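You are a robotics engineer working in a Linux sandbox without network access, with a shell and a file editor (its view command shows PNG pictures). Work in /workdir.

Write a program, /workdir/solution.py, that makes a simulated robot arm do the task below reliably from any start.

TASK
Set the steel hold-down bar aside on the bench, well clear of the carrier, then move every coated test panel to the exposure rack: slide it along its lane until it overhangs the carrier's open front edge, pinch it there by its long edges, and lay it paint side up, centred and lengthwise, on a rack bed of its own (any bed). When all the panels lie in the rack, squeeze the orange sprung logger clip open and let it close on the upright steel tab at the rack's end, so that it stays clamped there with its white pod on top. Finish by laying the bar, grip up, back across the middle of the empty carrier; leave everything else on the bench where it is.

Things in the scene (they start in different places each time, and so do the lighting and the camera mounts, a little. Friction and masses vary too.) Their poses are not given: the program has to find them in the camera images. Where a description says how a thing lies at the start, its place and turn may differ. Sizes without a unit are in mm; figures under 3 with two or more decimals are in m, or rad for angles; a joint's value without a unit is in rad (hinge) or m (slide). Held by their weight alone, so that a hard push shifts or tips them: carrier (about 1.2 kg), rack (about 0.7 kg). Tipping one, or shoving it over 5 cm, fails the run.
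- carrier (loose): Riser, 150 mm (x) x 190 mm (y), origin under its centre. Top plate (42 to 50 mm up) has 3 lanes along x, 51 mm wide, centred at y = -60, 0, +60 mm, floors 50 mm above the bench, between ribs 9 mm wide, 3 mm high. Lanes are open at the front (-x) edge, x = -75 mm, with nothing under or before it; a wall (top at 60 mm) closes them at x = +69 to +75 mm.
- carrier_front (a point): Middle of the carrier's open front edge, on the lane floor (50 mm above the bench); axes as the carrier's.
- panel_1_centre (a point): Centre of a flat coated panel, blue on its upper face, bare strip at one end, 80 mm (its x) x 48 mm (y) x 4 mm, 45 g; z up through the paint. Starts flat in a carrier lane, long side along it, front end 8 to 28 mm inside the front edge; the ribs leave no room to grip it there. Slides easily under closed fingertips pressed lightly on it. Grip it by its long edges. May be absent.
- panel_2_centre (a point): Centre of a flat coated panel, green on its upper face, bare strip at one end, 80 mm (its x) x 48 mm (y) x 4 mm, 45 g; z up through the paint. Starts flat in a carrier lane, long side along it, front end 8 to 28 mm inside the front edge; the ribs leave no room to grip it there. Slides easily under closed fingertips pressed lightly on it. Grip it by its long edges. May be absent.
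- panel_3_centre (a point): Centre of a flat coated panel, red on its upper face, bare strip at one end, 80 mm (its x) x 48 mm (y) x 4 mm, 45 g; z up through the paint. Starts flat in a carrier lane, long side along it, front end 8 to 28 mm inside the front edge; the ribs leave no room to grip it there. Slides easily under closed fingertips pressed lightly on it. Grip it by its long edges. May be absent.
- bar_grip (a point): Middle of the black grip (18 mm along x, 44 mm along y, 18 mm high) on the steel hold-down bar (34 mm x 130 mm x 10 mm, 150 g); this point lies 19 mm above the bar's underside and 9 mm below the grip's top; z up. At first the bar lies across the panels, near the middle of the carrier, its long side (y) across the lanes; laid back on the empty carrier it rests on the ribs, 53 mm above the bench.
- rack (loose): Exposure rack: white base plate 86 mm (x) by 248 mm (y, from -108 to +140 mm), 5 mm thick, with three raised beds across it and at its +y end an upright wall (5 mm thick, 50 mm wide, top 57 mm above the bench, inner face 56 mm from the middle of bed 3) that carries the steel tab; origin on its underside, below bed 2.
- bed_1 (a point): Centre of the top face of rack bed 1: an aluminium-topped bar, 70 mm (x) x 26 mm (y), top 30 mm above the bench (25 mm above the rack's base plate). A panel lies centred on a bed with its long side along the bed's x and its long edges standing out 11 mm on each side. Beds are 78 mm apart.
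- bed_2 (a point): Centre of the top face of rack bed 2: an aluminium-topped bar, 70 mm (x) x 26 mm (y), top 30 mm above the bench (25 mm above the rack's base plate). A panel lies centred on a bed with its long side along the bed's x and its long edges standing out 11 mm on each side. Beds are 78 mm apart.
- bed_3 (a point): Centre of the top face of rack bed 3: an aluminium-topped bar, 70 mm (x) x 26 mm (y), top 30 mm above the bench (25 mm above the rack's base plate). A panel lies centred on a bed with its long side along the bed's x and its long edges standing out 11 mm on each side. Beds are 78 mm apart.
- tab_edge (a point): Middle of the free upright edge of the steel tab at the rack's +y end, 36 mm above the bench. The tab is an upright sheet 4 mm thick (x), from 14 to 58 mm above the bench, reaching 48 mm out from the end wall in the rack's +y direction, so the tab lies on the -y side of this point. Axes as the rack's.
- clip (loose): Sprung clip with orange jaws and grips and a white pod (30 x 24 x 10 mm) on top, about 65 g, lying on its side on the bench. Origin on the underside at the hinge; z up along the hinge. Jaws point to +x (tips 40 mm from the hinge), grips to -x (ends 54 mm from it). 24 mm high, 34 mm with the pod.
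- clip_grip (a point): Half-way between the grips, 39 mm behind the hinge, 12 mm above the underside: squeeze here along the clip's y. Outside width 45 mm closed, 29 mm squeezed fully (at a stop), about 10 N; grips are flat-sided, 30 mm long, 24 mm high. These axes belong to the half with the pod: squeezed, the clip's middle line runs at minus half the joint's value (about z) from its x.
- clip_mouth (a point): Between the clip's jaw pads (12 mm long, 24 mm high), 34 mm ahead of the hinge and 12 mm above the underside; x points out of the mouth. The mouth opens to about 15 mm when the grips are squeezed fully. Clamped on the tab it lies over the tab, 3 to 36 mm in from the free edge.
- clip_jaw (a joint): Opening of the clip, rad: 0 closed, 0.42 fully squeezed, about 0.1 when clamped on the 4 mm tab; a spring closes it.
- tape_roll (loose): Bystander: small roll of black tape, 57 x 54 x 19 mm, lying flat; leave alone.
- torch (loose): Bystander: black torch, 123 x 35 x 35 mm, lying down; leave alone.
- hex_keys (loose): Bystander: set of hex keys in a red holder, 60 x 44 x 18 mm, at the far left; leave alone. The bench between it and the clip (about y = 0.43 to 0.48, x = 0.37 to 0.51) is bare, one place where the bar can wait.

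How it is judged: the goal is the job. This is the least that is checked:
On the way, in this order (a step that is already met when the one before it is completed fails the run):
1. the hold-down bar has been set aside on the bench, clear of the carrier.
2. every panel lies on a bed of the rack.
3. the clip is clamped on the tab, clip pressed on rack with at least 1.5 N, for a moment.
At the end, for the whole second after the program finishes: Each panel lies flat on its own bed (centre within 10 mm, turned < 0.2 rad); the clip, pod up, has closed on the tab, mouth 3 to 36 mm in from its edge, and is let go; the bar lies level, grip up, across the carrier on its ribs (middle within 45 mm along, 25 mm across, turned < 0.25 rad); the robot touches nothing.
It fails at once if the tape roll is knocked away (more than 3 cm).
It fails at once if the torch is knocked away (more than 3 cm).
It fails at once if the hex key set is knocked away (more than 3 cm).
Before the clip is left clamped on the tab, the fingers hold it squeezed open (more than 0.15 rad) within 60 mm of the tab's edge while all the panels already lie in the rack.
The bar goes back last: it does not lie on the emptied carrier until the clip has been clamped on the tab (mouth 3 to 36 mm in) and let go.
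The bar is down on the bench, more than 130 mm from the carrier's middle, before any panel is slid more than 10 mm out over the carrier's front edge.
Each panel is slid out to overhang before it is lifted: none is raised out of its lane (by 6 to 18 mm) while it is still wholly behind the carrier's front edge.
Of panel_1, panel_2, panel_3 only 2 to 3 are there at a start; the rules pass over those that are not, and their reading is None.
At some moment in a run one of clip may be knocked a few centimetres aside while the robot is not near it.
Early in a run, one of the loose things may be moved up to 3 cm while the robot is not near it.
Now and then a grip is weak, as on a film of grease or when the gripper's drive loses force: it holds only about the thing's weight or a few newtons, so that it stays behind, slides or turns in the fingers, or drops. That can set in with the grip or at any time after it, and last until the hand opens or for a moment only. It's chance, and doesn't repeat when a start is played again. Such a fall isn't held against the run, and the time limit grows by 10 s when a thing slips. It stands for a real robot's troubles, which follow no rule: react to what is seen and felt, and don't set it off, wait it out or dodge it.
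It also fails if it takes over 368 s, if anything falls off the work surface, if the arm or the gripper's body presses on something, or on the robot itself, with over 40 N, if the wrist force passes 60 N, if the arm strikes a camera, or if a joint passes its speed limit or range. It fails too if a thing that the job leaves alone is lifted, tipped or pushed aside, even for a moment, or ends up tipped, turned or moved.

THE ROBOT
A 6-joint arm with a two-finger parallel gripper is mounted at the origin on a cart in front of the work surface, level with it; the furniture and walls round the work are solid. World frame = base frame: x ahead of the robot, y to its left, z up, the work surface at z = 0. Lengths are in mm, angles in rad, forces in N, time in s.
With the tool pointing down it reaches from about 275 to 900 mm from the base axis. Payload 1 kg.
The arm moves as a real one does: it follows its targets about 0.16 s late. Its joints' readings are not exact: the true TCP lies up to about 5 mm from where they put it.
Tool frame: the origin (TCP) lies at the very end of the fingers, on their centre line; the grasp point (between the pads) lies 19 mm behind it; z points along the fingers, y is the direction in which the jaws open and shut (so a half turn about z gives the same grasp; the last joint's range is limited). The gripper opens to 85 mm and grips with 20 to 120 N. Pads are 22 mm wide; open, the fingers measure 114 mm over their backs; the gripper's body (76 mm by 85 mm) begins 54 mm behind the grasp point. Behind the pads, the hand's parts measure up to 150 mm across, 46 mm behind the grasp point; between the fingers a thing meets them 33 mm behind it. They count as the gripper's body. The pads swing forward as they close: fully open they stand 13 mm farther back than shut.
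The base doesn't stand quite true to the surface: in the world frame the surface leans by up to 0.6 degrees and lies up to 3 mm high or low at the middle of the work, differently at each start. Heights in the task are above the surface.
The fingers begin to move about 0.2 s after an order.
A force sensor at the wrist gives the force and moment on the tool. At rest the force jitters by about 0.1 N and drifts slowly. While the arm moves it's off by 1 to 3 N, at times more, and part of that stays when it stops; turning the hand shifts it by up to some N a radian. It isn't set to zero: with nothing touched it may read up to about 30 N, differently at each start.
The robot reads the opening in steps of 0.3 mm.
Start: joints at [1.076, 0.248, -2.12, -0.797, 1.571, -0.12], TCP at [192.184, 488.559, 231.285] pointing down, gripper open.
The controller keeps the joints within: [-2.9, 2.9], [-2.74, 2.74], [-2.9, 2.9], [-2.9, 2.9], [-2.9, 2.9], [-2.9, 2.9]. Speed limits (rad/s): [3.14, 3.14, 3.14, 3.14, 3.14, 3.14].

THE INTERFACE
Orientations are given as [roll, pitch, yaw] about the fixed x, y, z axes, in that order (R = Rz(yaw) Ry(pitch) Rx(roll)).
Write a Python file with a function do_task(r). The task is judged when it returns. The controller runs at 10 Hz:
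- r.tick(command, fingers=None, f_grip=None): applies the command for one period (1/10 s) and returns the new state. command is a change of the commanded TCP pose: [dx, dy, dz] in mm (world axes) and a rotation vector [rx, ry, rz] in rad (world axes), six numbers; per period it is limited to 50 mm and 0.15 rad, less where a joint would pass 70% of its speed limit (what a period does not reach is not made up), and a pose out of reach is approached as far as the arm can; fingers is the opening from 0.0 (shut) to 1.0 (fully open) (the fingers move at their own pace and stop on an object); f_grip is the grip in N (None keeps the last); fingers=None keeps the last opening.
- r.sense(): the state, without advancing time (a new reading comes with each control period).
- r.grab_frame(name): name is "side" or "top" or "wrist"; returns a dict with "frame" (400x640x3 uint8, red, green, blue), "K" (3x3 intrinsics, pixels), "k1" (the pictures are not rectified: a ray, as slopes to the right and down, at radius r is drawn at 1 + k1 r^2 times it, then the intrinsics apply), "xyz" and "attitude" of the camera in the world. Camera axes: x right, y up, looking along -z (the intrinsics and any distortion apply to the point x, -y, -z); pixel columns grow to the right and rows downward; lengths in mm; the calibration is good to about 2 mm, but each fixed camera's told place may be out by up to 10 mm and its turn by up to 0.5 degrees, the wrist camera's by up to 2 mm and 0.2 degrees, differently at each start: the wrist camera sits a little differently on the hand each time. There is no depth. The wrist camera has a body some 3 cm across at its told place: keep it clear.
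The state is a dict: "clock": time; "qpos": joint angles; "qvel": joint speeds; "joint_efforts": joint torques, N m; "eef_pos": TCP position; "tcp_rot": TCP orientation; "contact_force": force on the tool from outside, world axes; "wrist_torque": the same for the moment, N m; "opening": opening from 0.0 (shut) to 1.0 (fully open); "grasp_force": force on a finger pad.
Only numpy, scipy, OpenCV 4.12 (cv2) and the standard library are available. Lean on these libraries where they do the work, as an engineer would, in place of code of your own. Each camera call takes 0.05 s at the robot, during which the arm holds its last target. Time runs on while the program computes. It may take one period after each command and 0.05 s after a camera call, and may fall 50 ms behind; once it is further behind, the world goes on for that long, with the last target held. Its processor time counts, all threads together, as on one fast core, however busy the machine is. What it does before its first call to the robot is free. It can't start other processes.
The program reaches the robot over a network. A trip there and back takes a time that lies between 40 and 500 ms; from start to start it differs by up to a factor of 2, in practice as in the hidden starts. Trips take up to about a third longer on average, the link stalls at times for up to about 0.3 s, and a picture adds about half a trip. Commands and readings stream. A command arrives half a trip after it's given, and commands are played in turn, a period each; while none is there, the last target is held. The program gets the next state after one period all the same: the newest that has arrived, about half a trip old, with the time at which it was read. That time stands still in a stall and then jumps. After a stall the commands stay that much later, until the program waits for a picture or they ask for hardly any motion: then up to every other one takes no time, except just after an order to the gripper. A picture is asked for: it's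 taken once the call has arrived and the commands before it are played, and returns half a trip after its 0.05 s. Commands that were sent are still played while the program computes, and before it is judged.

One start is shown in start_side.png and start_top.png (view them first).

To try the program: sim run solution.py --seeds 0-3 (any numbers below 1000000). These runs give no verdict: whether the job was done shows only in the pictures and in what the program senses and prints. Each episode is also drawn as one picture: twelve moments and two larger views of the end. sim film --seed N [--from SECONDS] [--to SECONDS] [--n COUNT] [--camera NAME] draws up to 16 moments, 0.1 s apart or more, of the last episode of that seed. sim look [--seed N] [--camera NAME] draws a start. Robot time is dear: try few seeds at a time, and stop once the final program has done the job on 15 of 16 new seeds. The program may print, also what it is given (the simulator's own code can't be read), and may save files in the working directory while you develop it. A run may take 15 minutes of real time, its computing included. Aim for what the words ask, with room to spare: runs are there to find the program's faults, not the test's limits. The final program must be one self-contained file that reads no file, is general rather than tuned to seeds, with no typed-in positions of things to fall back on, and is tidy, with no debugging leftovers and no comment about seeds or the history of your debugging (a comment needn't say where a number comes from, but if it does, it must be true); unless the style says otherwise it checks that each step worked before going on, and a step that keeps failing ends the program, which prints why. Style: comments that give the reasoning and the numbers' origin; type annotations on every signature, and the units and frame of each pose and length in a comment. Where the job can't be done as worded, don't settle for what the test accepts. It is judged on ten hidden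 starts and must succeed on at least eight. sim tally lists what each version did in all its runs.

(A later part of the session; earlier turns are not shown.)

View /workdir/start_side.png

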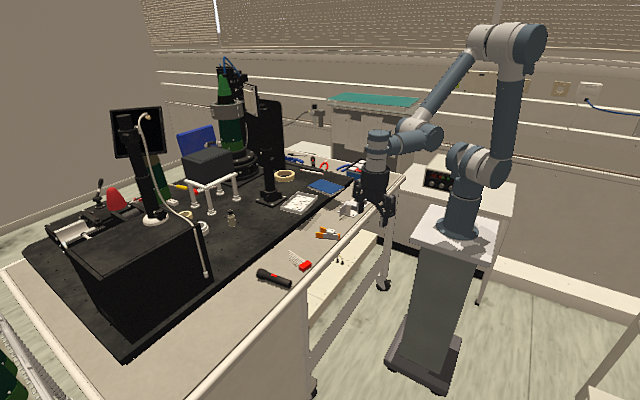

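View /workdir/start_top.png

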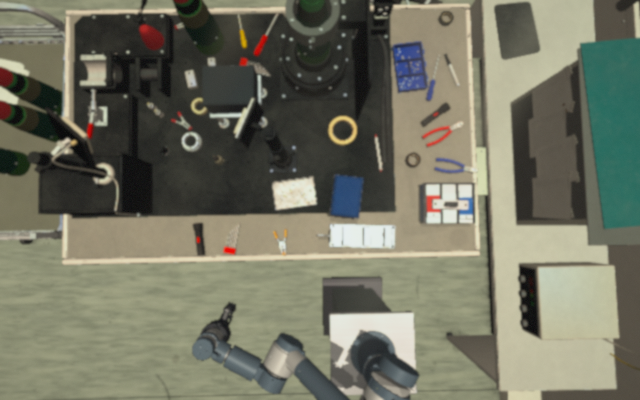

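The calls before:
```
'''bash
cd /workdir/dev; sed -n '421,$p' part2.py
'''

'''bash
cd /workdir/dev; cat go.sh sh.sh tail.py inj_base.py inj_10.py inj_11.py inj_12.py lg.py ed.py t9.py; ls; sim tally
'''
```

```text
        for grasp in sorted(rated, key=lambda grasp: grasp.cost):
            points = (thing @ grasp.tool).apply(np.vstack([hand_points(grasp.opening), hand_points(grasp.width)]))
            if points[:, 2].min() > self.bench_z_at(thing.p[1]) - 2 and all(
                    clearance(points + [0, 0, dz], obstacles) > 1 for dz in (0, 8, 16, 28, 45)):
                return grasp
        return None

    def pick(self, name: str, grasp: Grasp, force: float, felt: float) -> Pose:
        """Grips a thing with `force` N, feeling the last `felt` mm of the way down. Returns the thing's
        pose in the tool frame."""
        arm, tool = self.arm, self.poses[name] @ grasp.tool
        self.travel(tool.raised(45), grasp.opening)
        arm.set_opening(grasp.opening)
        arm.move(tool.raised(felt), 120)
        # The tips come down by `swing` as they close, which matters at a floor right under a 4 mm panel.
        swing = pad_retreat(grasp.opening) - pad_retreat(grasp.width)
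        if felt and arm.feel([0, 0, -felt - (swing if name in PANELS else 0)], 3):
            tool = arm.target.raised(swing + 0.7)
        for _ in range(3):
            arm.move(tool)
            arm.settle()
            self.held, self.grasp, self.lifted = name, grasp, False
            if arm.grip(grasp.width, force, CLIP_FLARE if grasp.width == CLIP_SQUEEZED else 0):
                arm.held_width, self.lifted = arm.opening, True
                return arm.target.inv() @ self.poses[name]
            self.say(f"the grip on the {name} is weak: gripping again")
            self.let_go()
        raise StepFailed("the grip stays weak")

    def let_go(self) -> None:
        self.arm.held_width = None
        self.arm.settle()
        if self.grasp.width == CLIP_SQUEEZED:  # no wider than needed: the slab can be close behind the tab
            self.arm.release(CLIP_FLARE + 4, sprung_to=CLIP_FLARE - 4)
        else:
            self.arm.release(self.grasp.opening)
        self.held = None

    def tool_for(self, goal: Pose, in_hand: Pose) -> Pose:
        """Tool pose that puts the held thing at `goal`. The bar goes whichever way round suits the wrist,
        a panel end for end only if it must, the clip never."""
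        tools = [goal @ Pose.at(yaw=turn) @ in_hand.inv() for turn in ((0,) if self.held == "clip" else (0, np.pi))]
        if self.held == "bar":
            tools.sort(key=lambda tool: abs(self.arm.wrist_angle(tool)))
        for tool in filter(self.arm.can_reach, tools):
            return tool
        raise StepFailed("it sits too crooked in the fingers")

    def move_over(self, tool: Pose, speed: float = 300, bow: bool = False) -> None:
        """To above a tool pose, at the present height."""
        self.arm.move(tool.raised(self.arm.target.p[2] - tool.p[2]), speed, bow=bow)

    def set_down(self, tool: Pose, above: float, below: float, speed: float = Arm.CREEP, limit: float = 2.5) -> None:
        """Lowers the held thing from `above` mm over a tool pose to at most `below` mm under it, until it
        rests with `limit` N, and lets go. In a weak grip it gives way and no such force is felt."""
        self.arm.move(tool.raised(above), 120)
        self.arm.feel([0, 0, -above - below], speed, limit)
        self.let_go()

    def recover(self) -> None:
        """After a failed attempt: notes where the thing was lost, frees the hand and takes it up."""
        arm = self.arm
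        arm.held_width = None
        if self.held:
            last = self.poses[self.held]
            self.poses[self.held] = Pose(np.r_[(arm.pose @ self.grasp.tool.inv()).p[:2], last.p[2]], last.R)
            arm.settle()
            if arm.opening > self.grasp.width - 6:  # it is still between the fingers
                if self.lifted:
                    arm.feel([0, 0, min(self.bench_z_at(arm.target.p[1]) - 2 - arm.target.p[2], -1)], 5)
                self.let_go()
            self.held = None
        arm.ease_up()
        arm.rise_to(self.bench_z + TRAVEL_Z, 120)

    def pressing_pose(self, name: str, shift: Array) -> Pose:
        """Tool pose for dragging a panel or the clip by `shift` (world, mm). The clip is pressed on its pod, the
        hand's narrow side towards the slab. A panel is pressed 16 mm behind its middle, which keeps the load
        over the support when the front end hangs out."""
        thing = self.poses[name]
        if name == "clip":
            return hand_down(*thing.apply([4, 0, 34]))
        behind = -16 * thing.R.T @ shift / np.linalg.norm(shift)
        return hand_down(*thing.apply([*behind[:2], 2]), wrap(thing.yaw, np.pi))

    def slide(self, name: str, shift: Array) -> None:
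        """Drags a panel or the clip by `shift` (world, mm) under the closed fingertips."""
        arm, thing, tool = self.arm, self.poses[name], self.pressing_pose(name, shift)
        above = 4 + 14 * np.tan(thing.tilt)  # a corner of the fingertips meets a sloping face earlier
        self.travel(tool.raised(30), 0)
        arm.set_opening(0)
        arm.move(tool.raised(above), 120)
        arm.settle()
        zero = arm.mean_force()
        if not arm.feel([0, 0, -2 * above - 2]):
            raise StepFailed("the fingertips met nothing to press on")
        self.say(f"DBG touch dz {arm.target.p[2] - tool.p[2]:.2f}")
        depth, start = PRESS / arm.STIFFNESS, arm.target
        arm.move(start.raised(-depth))
        arm.pause(0.4)
        for u in np.linspace(0, 1, int(np.linalg.norm(shift) / 1.6) + 4):  # 16 mm/s on average
            # A tenth of the force error a period is what the loop bears with 0.8 s of delay.
            depth += np.clip(0.1 * (PRESS - (arm.force - zero)[2]) / arm.STIFFNESS, -0.1, 0.05)
            arm.tick(Pose(start.p + shift * u * u * (3 - 2 * u), start.R).raised(-depth))
        arm.pause(0.4)
        arm.ease_up()
        self.poses[name] = Pose(thing.p + shift, thing.R)

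    def make_room(self, name: str, options: Sequence[Grasp]) -> None:
        """Drags a panel or the clip that is hemmed in to where one of the grasps has most room, well on the bench."""
        thing, obstacles, choices = self.poses[name], self.others(name), []
        grid = np.array(list(product(np.linspace(-1, 1, 9), np.linspace(-1, 1, 5), [1])))
        top = thing.apply(np.vstack([part.pose.apply(grid * part.half) for part in self.models[name] if not part.disc]))
        hands = [(thing @ grasp.tool).apply(hand_points(grasp.opening)) for grasp in options]
        touching = min(clearance(top, obstacles), 1)
        for heading, distance in product(thing.yaw + np.arange(12) * np.pi / 6, (20, 35, 55, 75)):
            shift = distance * np.array([np.cos(heading), np.sin(heading), 0])
            fingers = self.pressing_pose(name, shift).apply(hand_points(0))
            if thing.tilt < 0.7 and thing.p[0] + shift[0] > BENCH_EDGE_X + 30 and all(
                    clearance(top + part * shift, obstacles) > touching - 1
                    and clearance(fingers + part * shift, obstacles) > 1 for part in np.linspace(0, 1, 5)):
                room = max(clearance(hand + shift, obstacles) for hand in hands)
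                choices.append((min(room, 10) - 0.04 * distance, shift))
        if not choices:
            raise StepFailed("there is no room to grip it or to drag it")
        self.say(f"dragging the {name} clear")
        self.slide(name, max(choices, key=lambda choice: choice[0])[1])

    # ---- the bar

    def carry_bar(self, goal: Pose, correct: Callable[[], Pose] | None = None) -> None:
        """Lays the bar at `goal`, or at the pose that correct() gives once it is above that."""
        bar, grasp = self.poses["bar"], self.choose_grasp("bar", BAR_GRASPS)
        if grasp is None:
            raise StepFailed("there is no room to grip the bar")
        in_hand = self.pick("bar", grasp, 60, 0 if bar.tilt < 0.1 else 6)
        height = self.bench_z + 97  # of the bar's underside: its ends swing over the notebook
        self.arm.ease_up()
        self.arm.rise_to(self.arm.target.p[2] + height - bar.p[2] - 4, 150)
        self.arm.move(self.tool_for(goal.raised(height - goal.p[2]), in_hand), bow=True)
        tool = self.tool_for(correct() if correct else goal, in_hand)
        self.move_over(tool)
        self.set_down(tool, 19, 9, 4)  # from that high, as it may have slid 15 mm down the pads unnoticed
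        self.poses["bar"] = self.arm.target @ in_hand

    def parking_place(self) -> Pose:
        """Lengthwise along x on the bare place, where it leaves most room to the clip and the hex keys,
        which may have been moved. To be called from above that place."""
        view = self.arm.look()
        ys, xs = np.arange(340, 580.0), np.arange(370, 530.0)
        pixels = view.project(np.stack(np.broadcast_arrays(xs[:, None], ys, self.bench_z + 18), -1))
        orange, red = (ys[np.sum((view.sample(cue, pixels) > 0.5) & view.shows(pixels), 0) > 3]
                       for cue in ("orange", "red patch"))
        # Beyond the clip's grips the fingers need 25 mm; the keys fan out up to 15 mm beside their red holder.
        low = orange[orange < PARKING_Y[1]].max(initial=ys[0]) + 25
        high = red[red > low].min(initial=ys[-1]) - 15
        y = np.clip((low + high) / 2, *PARKING_Y)
        self.say(f"DBG park {low} {high} {y} {self.bench_z_at(y):.1f}")
        return Pose.at(PARKING_X, y, self.bench_z_at(y), np.pi / 2)

    def park_bar(self) -> bool:
        bar = self.find("bar", 210)
        x, y, z = bar.p
        if (abs(x - PARKING_X) < 30 and PARKING_Y[0] - 10 < y < PARKING_Y[1] + 10 and abs(z - self.bench_z_at(y)) < 14
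                and bar.tilt < 0.1 and abs(wrap(bar.yaw - np.pi / 2, np.pi)) < 0.3):
            return True
        self.carry_bar(Pose.at(PARKING_X, np.mean(PARKING_Y), self.bench_z, np.pi / 2), self.parking_place)
        return False

    def return_bar(self) -> bool:
        bar = self.find("bar", 230)
        goal = self.poses["carrier"] @ Pose.at(z=RIB_TOP)
        error = goal.inv() @ bar
        if (np.abs(error.p) < [20, 12, 5]).all() and error.tilt < 0.1 and abs(wrap(error.yaw, np.pi)) < 0.12:
            return True
        self.carry_bar(goal)
        return False

    # ---- the panels

    def see_in_hand(self, in_hand: Pose) -> Pose | None:
        """Where the held panel now is in the tool frame, or None if it is not seen. Between flat pads it can
        only slide along them and swing about the jaws' axis."""
        view = self.arm.look(last_row=290)  # all of it shows between the pads
        tool, model = self.arm.tool_in(view), self.models[self.held]
        freedom = (10, 1, 10, 0.02, 0.3, 0.02)
        fit = refine([view], model, tool @ in_hand, freedom)
        if fit.support < 0.7:
            pivot = Pose.at(*in_hand.inv().p * [1, 0, 0])
            swung = [tool @ in_hand @ pivot @ Pose.at(pitch=pitch) @ pivot.inv() for pitch in np.arange(-0.6, 1.5, 0.15)]
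            fit = best_fit([view], model, [fit.pose, *swung], freedom)
        seen = tool.inv() @ fit.pose
        self.say(f"DBG in hand {(in_hand.inv() @ seen).p} {(in_hand.inv() @ seen).tilt:.3f} {fit.support:.2f}")
        if fit.support < FOUND:
            return None
        return seen if slipped(in_hand, seen) else in_hand

    def carry_panel(self, colour: str, grasp: Grasp, felt: float) -> None:
        arm = self.arm
        in_hand = self.pick(colour, grasp, 40, felt)
        pinched = arm.target
        # 26 mm above the lane floor, the fingertips clear the ribs and the rack's wall.
        lift = max(self.bench_z + LANE_FLOOR + 28 - self.poses[colour].p[2], 10)
        arm.ease_up()
        arm.rise_to(pinched.p[2] + lift, 100)
        seen = self.see_in_hand(in_hand)
        if seen is not in_hand or not arm.grip_is_firm:  # back to where it lay
            if seen and (in_hand.inv() @ seen).tilt < 0.1:
                self.set_down(pinched @ in_hand @ seen.inv(), 4, 3)
            else:
                self.set_down(pinched, min(lift, 30), 0.5, 8, FLATTEN)
            raise StepFailed("the panel did not come up firmly held")
        bed = self.poses["rack"] @ Pose.at(0, self.beds[colour], BED_TOP + 2)
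        # The notebook may hang over a bed's far end: the panel comes down 18 mm in front of it and goes in low.
        short = bed @ Pose.at(-max(bed.p[0] + 40 + 18 - NOTEBOOK_X, 0))
        self.move_over(self.tool_for(short, in_hand), 250, bow=True)
        seen = self.see_in_hand(in_hand)
        droop = np.pi / 2 if seen is None else (in_hand.inv() @ seen).tilt
        if droop > 0.9:
            raise StepFailed("the panel hangs from the fingers")
        if droop < 0.1:
            in_hand = seen
        above = 12 + 60 * np.sin(droop) * (droop > 0.1)  # mm that keep its lower end off the bed
        if short.p[0] < bed.p[0]:
            arm.move(self.tool_for(short, in_hand).raised(above), 150)
        tool = self.tool_for(bed, in_hand)
        arm.move(tool.raised(above), 150)
        if droop < 0.1:
            self.set_down(tool, 3.5, 4)
        else:
            self.set_down(tool, above - 4, 1, 8, FLATTEN)
        self.poses[colour] = arm.target @ in_hand

    def rack_panel(self, colour: str) -> bool:
        carrier = self.poses["carrier"]
        x, y, _ = carrier.inv().apply(self.poses[colour].p)
        if abs(x) < 75 and abs(y) < 95:  # from high enough to measure the carrier as well
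            panel = self.find(colour, 290, carrier.apply([-12, y / 2, LANE_FLOOR]), carrier.yaw)
        else:
            panel = self.find(colour, 240)
        error = (self.poses["rack"] @ Pose.at(0, self.beds[colour], BED_TOP + 2)).inv() @ panel
        carrier = self.poses["carrier"]
        in_carrier = carrier.inv() @ panel
        self.say(f"DBG {colour} bed {error.p} {error.yaw:.3f} {error.tilt:.3f} carrier {in_carrier.p} {in_carrier.yaw:.3f} {in_carrier.tilt:.3f}")
        if np.hypot(*error.p[:2]) < 6.5 and abs(error.p[2]) < 4 and abs(wrap(error.yaw, np.pi)) < 0.12 and error.tilt < 0.12:
            return True
        x, y, z = in_carrier.p
        if FRONT_X - 3 < x < 75 and abs(y) < 95 and z > LANE_FLOOR - 3:
            overhang = FRONT_X - x + 40
            in_lane = abs(wrap(in_carrier.yaw, np.pi)) < 0.08 and min(abs(y - lane) for lane in LANES_Y) < 3
            if in_lane:  # the lane tells its height and tilt better than the picture does
                self.poses[colour] = carrier @ Pose.at(x, y, LANE_FLOOR + 2, in_carrier.yaw)
            if overhang < OVERHANG - 4:
                self.slide(colour, carrier.R[:, 0] * (overhang - OVERHANG))
                return False
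            if in_lane:
                # The pads pass 4.5 mm in front of the edge and reach 9 mm below the panel.
                spot = hand_down(FRONT_X - 15.5, y, LANE_FLOOR - 9 - pad_retreat(48), wrap(in_carrier.yaw, np.pi))
                self.carry_panel(colour, Grasp(self.poses[colour].inv() @ carrier @ spot, 48, 62, 0), 0)
                return False
        grasp = self.choose_grasp(colour, FALLEN_PANEL_GRASPS)
        if grasp is None:
            self.make_room(colour, grasps([(x, -1, 0, 0) for x in (-30, 0, 30)], 48, (60,)))
        else:
            self.carry_panel(colour, grasp, 6)
        return False

    # ---- the clip

    def carry_clip(self, ready: Pose, in_hand: Pose) -> None:
        """Takes the held clip to the tool pose in front of the tab. It travels 12 mm above the bench, so that
        it cannot tumble if it drops, unless something stands in the way; and it is turned only once it is
        clear of the tab and the slab."""
        arm, obstacles = self.arm, self.others("clip")
        body = in_hand.apply([(x, y, z) for x in range(-55, 41, 5) for y in (-12, 0, 12) for z in (0, 12, 24)])
        points = np.vstack([body, hand_points(CLIP_SQUEEZED)])
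        arm.ease_up()
        arm.rise_to(ready.p[2] - CLIP_LIFT + 12, 80)
        start = arm.target
        staging = np.array([min(ready.p[0], PARKING_X + 10), ready.p[1], start.p[2]])
        if any(clearance(Pose(start.p + part * (staging - start.p), start.R).apply(points), obstacles) < 1
               for part in np.linspace(0.2, 1, 9)) and abs(wrap(ready.yaw - start.yaw)) > 0.3:
            arm.rise_to(ready.p[2] + 45, 80)
        self.move_over(Pose(staging, start.R), 200)
        self.move_over(Pose(staging, ready.R))
        arm.rise_to(ready.p[2], 120)
        arm.move(ready, 120)

    def grips_row(self) -> int:
        """The row where the clip's orange grips end between the pads; it shifts if the clip turns or slides."""
        return int(np.flatnonzero(np.sum(self.arm.look().cue("orange")[190:330, 240:340] > 0.4, 1) > 5).max(initial=0))

    def clamp_clip(self) -> bool:
        arm = self.arm
        rack = self.find("rack", 250, self.poses["rack"].apply([0, 40, 0]))
        clip = self.find("clip", 220)
        tab = rack.level() @ Pose.at(0, TAB_EDGE_Y, 0, -np.pi / 2)  # on the bench under the free edge, x into the tab
        depth, aside, height = tab.inv().apply(clip.apply(CLIP_MOUTH))
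        self.say(f"DBG clip {clip.p} {clip.yaw:.3f} {clip.tilt:.3f} depth {depth:.1f} {aside:.1f} {height:.1f}")
        # Only its jaws can hold it up there. One that has sagged is put on anew while there is time for that.
        if 6 < depth < 32 and abs(aside) < 5 and 24 < height < 54 and clip.tilt < (0.2 if arm.state["clock"] < 270 else 0.4):
            return True
        grasp = self.choose_grasp("clip", CLIP_GRASPS)
        if grasp is None:
            self.make_room("clip", CLIP_GRASPS[:1])
            return False
        in_hand = self.pick("clip", grasp, 35, 4)
        in_hand = Pose(in_hand.p * [1, 0, 1], in_hand.R)  # squeezed, its middle line is the tool's
        before = self.grips_row()
        run_up = 22  # mm from the mouth to the edge: the jaws' tips swing past 16 mm from it
        self.carry_clip(self.tool_for(tab @ Pose.at(-CLIP_MOUTH[0] - run_up, 0, CLIP_LIFT), in_hand), in_hand)
        after = self.grips_row()
        self.say(f"DBG grips {before} {after}")
        if abs(after - before) > 4 or not arm.grip_is_firm:
            raise StepFailed("the clip has shifted in the fingers")
        if arm.feel(tab.R[:, 0] * (run_up + CLIP_DEPTH), 12, 1.5):  # the rack slides at little more than that
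            depth = tab.inv().apply((arm.target @ in_hand).apply(CLIP_MOUTH))[0]
            self.say(f"DBG bumped {depth:.1f}")
            if depth < 10:
                arm.move(Pose(arm.target.p - tab.R[:, 0] * (run_up + depth), arm.target.R), 60)
                raise StepFailed("the clip's jaws met the tab's edge")
        b = arm.feel([0, 0, -15], 3.5, 1.5)  # until the pod rests on the tab
        self.say(f"DBG down {b} {tab.inv().apply((arm.target @ in_hand).apply(CLIP_MOUTH))}")
        self.let_go()
        self.poses["clip"] = arm.target @ in_hand
        return False

    # ---- the whole

    def finish(self, title: str, step: Callable[[], bool], planned: int) -> bool:
        """Repeats a step until it finds its work done. Says whether that took no more than the `planned` actions."""
        for actions in range(planned + 6):
            try:
                if step():
                    self.say(f"{title}: done")
                    return actions <= planned
            except StepFailed as failure:
                self.say(f"{title}: {failure}")
                self.recover()
        raise GiveUp(f"{title}: it keeps failing")

    def run(self) -> None:
        self.survey()
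        self.finish("bar aside", self.park_bar, 1)
        self.finish("counting the panels", self.find_panels, 0)
        steps = [(f"{colour} panel onto the rack", partial(self.rack_panel, colour), 2) for colour in self.beds]
        steps += [("clip onto the tab", self.clamp_clip, 1), ("bar back", self.return_bar, 1)]
        for k, step in enumerate(steps):
            if not self.finish(*step):
                for earlier in steps[:k]:  # what fell may have knocked something that was already in place
                    self.finish(*earlier)
        self.arm.settle()


def do_task(r: Any) -> None:
    job = Job(r)
    try:
        job.run()
    except (GiveUp, StepFailed) as reason:
        job.say(f"giving up: {reason}")
```

```text
#!/bin/bash
cd /workdir; cat dev/part1.py dev/part2.py > solution.py
for s in "$@"; do (cat solution.py; sed "s/SEED/$s/; /#INJECT/r ${INJ:-/dev/null}" dev/tail.py) > dev/run_$s.py; sim run dev/run_$s.py --seeds $s > dev/out_$s.txt 2>&1 & done; wait
for s in "$@"; do cat dev/out_$s.txt; done
for s in "$@"; do grep -v "fit#\|DBG \(rack\|carrier\|touch\|red\|green\|blue\)\|drawn\|^1 run\|printed" /workdir/dev/out_$s.txt; grep "fit#" /workdir/dev/out_$s.txt | grep -v "fit#3 " | awk '{n=$4; s=$NF; if(s>0 && (!(n in m)||s<m[n]))m[n]=s} END{for(k in m)printf "%s:%s ",k,m[k]; print ""}'; done

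import pickle as _pk, traceback as _tb
np.set_printoptions(suppress=True,precision=2,linewidth=200)
_real=do_task
_LOG={'frames':[],'ticks':[],'fits':[]}
class _Rec:
    def __init__(s,r): s.r=r
    def sense(s): return s.r.sense()
    def tick(s,c,f=None,g=None):
        st=s.r.tick(c,f,g);_LOG['ticks'].append((np.array(c),f,st));return st
    def grab_frame(s,n):
        f=s.r.grab_frame(n);_LOG['frames'].append((s.r.sense(),f));return f
_fit=Job.fit
def _f(self,name,views,*a):
    ft=_fit(self,name,views,*a)
    _LOG['fits'].append((name,len(_LOG['frames'])-1,len(views),ft.pose.p,ft.pose.R,ft.support,self.arm.mount_error))
    self.say(f"   fit#{len(_LOG['frames'])-1} {name} {ft.pose.p} yaw {ft.pose.yaw:.3f} tilt {ft.pose.tilt:.3f} sup {ft.support:.2f}");return ft
Job.fit=_f
#INJECT
def do_task(r):
    try: _real(_Rec(r))
    except Exception: print(_tb.format_exc())
    fr=_LOG.pop('frames');_LOG['n']=len(fr)
    for k in range(0,len(fr),60): _pk.dump(fr[k:k+60],open(f'dev/log_SEED_{k}.pkl','wb'))
    _pk.dump(_LOG,open('dev/log_SEED.pkl','wb'))
_ji=Job.__init__
def _init(self,r):
    _ji(self,r);job=self;arm=self.arm;real=r.tick;st={'n':0,'w':0}
    def tick(c,f=None,g=None):
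        if st['n']>0:
            st['n']-=1;f=st['w']/85 if st['n'] else 0.0
        elif job.held and arm.held_width and FAULTS:
            for k,(kind,cond,extra,n) in enumerate(FAULTS):
                if (job.held==kind or kind=='panel' and job.held in PANELS) and cond(job,arm.target.p):
                    job.say(f"INJECT {kind} {extra} at {arm.target.p}");st['n']=n;st['w']=arm.held_width+extra;f=st['w']/85;FAULTS.pop(k);break
        return real(c,f,g)
    r.tick=tick
Job.__init__=_init
def rk(job): return job.poses['rack'].p[1]
def nth(job,k): return list(job.beds).index(job.held)==k
_ji=Job.__init__
def _init(self,r):
    _ji(self,r);job=self;arm=self.arm;real=r.tick;st={'n':0,'w':0}
    def tick(c,f=None,g=None):
        if st['n']>0:
            st['n']-=1;f=st['w']/85 if st['n'] else 0.0
        elif job.held and arm.held_width and FAULTS:
            for k,(kind,cond,extra,n) in enumerate(FAULTS):
                if (job.held==kind or kind=='panel' and job.held in PANELS) and cond(job,arm.target.p):
                    job.say(f"INJECT {kind} {extra} at {arm.target.p}");st['n']=n;st['w']=arm.held_width+extra;f=st['w']/85;FAULTS.pop(k);break
        return real(c,f,g)
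    r.tick=tick
Job.__init__=_init
def rk(job): return job.poses['rack'].p[1]
def nth(job,k): return list(job.beds).index(job.held)==k
FAULTS=[('bar',lambda j,p:p[1]>rk(j)-30,8,4),('panel',lambda j,p:nth(j,0) and p[1]>rk(j)-150,8,4),('panel',lambda j,p:nth(j,1) and p[2]>55 and p[1]>j.poses[j.held].p[1]+60,1.8,4)]
_ji=Job.__init__
def _init(self,r):
    _ji(self,r);job=self;arm=self.arm;real=r.tick;st={'n':0,'w':0}
    def tick(c,f=None,g=None):
        if st['n']>0:
            st['n']-=1;f=st['w']/85 if st['n'] else 0.0
        elif job.held and arm.held_width and FAULTS:
            for k,(kind,cond,extra,n) in enumerate(FAULTS):
                if (job.held==kind or kind=='panel' and job.held in PANELS) and cond(job,arm.target.p):
                    job.say(f"INJECT {kind} {extra} at {arm.target.p}");st['n']=n;st['w']=arm.held_width+extra;f=st['w']/85;FAULTS.pop(k);break
        return real(c,f,g)
    r.tick=tick
Job.__init__=_init
def rk(job): return job.poses['rack'].p[1]
def nth(job,k): return list(job.beds).index(job.held)==k
FAULTS=[('panel',lambda j,p:nth(j,0) and p[1]>rk(j)-70,8,4),('clip',lambda j,p:p[2]>35,14,5),('bar',lambda j,p:j.beds and p[1]<rk(j)+60,8,4)]
_ji=Job.__init__
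def _init(self,r):
    _ji(self,r);job=self;arm=self.arm;real=r.tick;st={'n':0,'w':0}
    def tick(c,f=None,g=None):
        if st['n']>0:
            st['n']-=1;f=st['w']/85 if st['n'] else 0.0
        elif job.held and arm.held_width and FAULTS:
            for k,(kind,cond,extra,n) in enumerate(FAULTS):
                if (job.held==kind or kind=='panel' and job.held in PANELS) and cond(job,arm.target.p):
                    job.say(f"INJECT {kind} {extra} at {arm.target.p}");st['n']=n;st['w']=arm.held_width+extra;f=st['w']/85;FAULTS.pop(k);break
        return real(c,f,g)
    r.tick=tick
Job.__init__=_init
def rk(job): return job.poses['rack'].p[1]
def nth(job,k): return list(job.beds).index(job.held)==k
FAULTS=[('bar',lambda j,p:p[1]>-150,8,4),('panel',lambda j,p:nth(j,0) and p[2]>50,1.8,4),('panel',lambda j,p:nth(j,1) and p[2]>55 and p[1]>j.poses[j.held].p[1]+15,8,4)]
import sys;sys.path.insert(0,'/workdir')
import solution as S,pickle,numpy as np,cv2
from solution import *
from draw import *
np.set_printoptions(suppress=True,precision=2,linewidth=200)
def load(s):
    L=pickle.load(open(f'/workdir/dev/log_{s}.pkl','rb'));L['frames']=sum((pickle.load(open(f'/workdir/dev/log_{s}_{k}.pkl','rb')) for k in range(0,L['n'],60)),[]);return L
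def ticks(s,a,b):
    for c,f,s in load(s)['ticks']:
        if a<s['clock']<b: print(round(s['clock'],2),c[:3],f and round(f*85,1),s['eef_pos'],round(s['opening']*85,1),round(s['grasp_force'],1),s['contact_force'])
def frames(s,idx,out='a.png',n=3):
    L=load(s);ims=[]
    M={'carrier':CARRIER,'rack':RACK,'bar':BAR,'clip':CLIP_SHUT,**PANELS}
    for i in idx:
        if i>=len(L['frames']):break
        st,f=L['frames'][i];im=f['frame'][...,::-1].copy()
        for name,j,nv,p,R,sup,me in L['fits']:
            if j==i:
                v=View(f,me)
                for part in M[name]:
                    if part.cue: cv2.polylines(im,[np.int32(v.project(Pose(p,R).apply(part.outline()))*16)],1,(255,0,255),1,cv2.LINE_AA,4)
        cv2.putText(im,f"{s}#{i} {st['clock']:.1f}s",(5,390),0,.7,(0,255,255),2);ims.append(im)
    cv2.imwrite('/workdir/dev/'+out,sheet(ims,n))
if __name__=='__main__': frames(sys.argv[1],eval(sys.argv[2]))
class Ed:
    def __init__(s,f): s.f=f;s.s=open(f).read()
    def rep(s,a,b):
        assert s.s.count(a)==1,(s.s.count(a),a)
        s.s=s.s.replace(a,b)
    def between(s,a,b,new):
        i=s.s.index(a);j=s.s.index(b,i);s.s=s.s[:i]+new+s.s[j:]
    def save(s): open(s.f,'w').write(s.s)
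from lg import *
import time
for s in (1,2,4,5,6,7,8,9,10,11,12):
    L=load(s);V=[View(L['frames'][k][1]) for k in (1,2,3)]
    for name,m,k,yaws in (('rack',RACK,1,FIXTURE_YAWS),('carrier',CARRIER,2,FIXTURE_YAWS),('clip',CLIP_SHUT,0,FULL_TURN)):
        c=STATIONS[k];area=np.c_[c[:2]-190,c[:2]+190];area[0]=area[0].clip(*STRIP_X)
        g=template_guesses(V[k],m,0,yaws,area,5);fs=[refine([V[k]],m,x,LEVEL) for x in g]
        print(s,name,np.array([f.support for f in fs]),max(fs,key=lambda f:f.support).pose.p,end=' | ')
    print()
L=load(10);V=[View(L['frames'][k][1]) for k in (6,7)]
for z in (0,30,53):
  for v in V:
    g=template_guesses(v,BAR,z,HALF_TURN,np.array([[380,530],[0,150]]));print(z,[(x.p,round(refine(V,BAR,x,ANYHOW).support,2)) for x in g])
a.png
a1.png
a2.png
b.png
c.png
draw.py
ed.py
go.sh
inj_10.py
inj_11.py
inj_12.py
inj_base.py
inj_clip.py
lg.py
log_1.pkl
log_10.pkl
log_10_0.pkl
log_11.pkl
log_11_0.pkl
log_12.pkl
log_12_0.pkl
log_1_0.pkl
log_1_60.pkl
log_2.pkl
log_2_0.pkl
log_2_60.pkl
log_4.pkl
log_4_0.pkl
log_4_60.pkl
log_5.pkl
log_5_0.pkl
log_6.pkl
log_6_0.pkl
log_7.pkl
log_7_0.pkl
log_8.pkl
log_8_0.pkl
log_8_60.pkl
log_9.pkl
log_9_0.pkl
out_1.txt
out_10.txt
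out_11.txt
out_12.txt
out_2.txt
out_4.txt
out_5.txt
out_6.txt
out_7.txt
out_8.txt
out_9.txt
p0.pkl
p0.py
p1.py
p1_47337.pkl
p1_49776.pkl
p2.py
part1.py
part2.py
q23.pkl
q26.pkl
q8.pkl
run_1.py
run_10.py
run_11.py
run_12.py
run_2.py
run_4.py
run_5.py
run_6.py
run_7.py
run_8.py
run_9.py
sh.sh
t1.py
t2.py
t3.py
t4.py
t5.py
t6.py
t7.py
t8.py
t9.py
tail.py
u.py
versions 1-10: 13 runs
version 11, dev/run_2.py: 1 runs, on seeds 2; peak wrist force 11 N, highest fall 1 mm, largest shift of a thing to be left alone 0 mm
version 12, dev/run_1.py: 1 runs, on seeds 1; peak wrist force 8 N, highest fall 2 mm, largest shift of a thing to be left alone 0 mm
version 13, dev/run_8.py: 1 runs, on seeds 8; peak wrist force 10 N, highest fall 2 mm, largest shift of a thing to be left alone 0 mm
version 14, dev/run_2.py: 1 runs, on seeds 2; peak wrist force 6 N, highest fall 0 mm, largest shift of a thing to be left alone 0 mm
version 15, dev/run_8.py: 1 runs, on seeds 8; peak wrist force 4 N, highest fall 2 mm, largest shift of a thing to be left alone 0 mm
version 16, dev/run_9.py: 1 runs, on seeds 9; peak wrist force 8 N, highest fall 0 mm, largest shift of a thing to be left alone 0 mm
version 17, dev/run_5.py: 1 runs, on seeds 5; peak wrist force 10 N, highest fall 0 mm, largest shift of a thing to be left alone 0 mm
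version 18, dev/run_6.py: 1 runs, on seeds 6; peak wrist force 11 N, highest fall 0 mm, largest shift of a thing to be left alone 0 mm
version 19, dev/run_7.py: 1 runs, on seeds 7; peak wrist force 19 N, highest fall 0 mm, largest shift of a thing to be left alone 0 mm
version 20, dev/run_11.py: 1 runs, on seeds 11; peak wrist force 1 N, highest fall 0 mm, largest shift of a thing to be left alone 0 mm
version 21, dev/run_12.py: 1 runs, on seeds 12; peak wrist force 24 N, highest fall 30 mm, largest shift of a thing to be left alone 0 mm
version 22, dev/run_10.py: 1 runs, on seeds 10; peak wrist force 15 N, highest fall 51 mm, largest shift of a thing to be left alone 4 mm
The program as it stands hasn't run.
```

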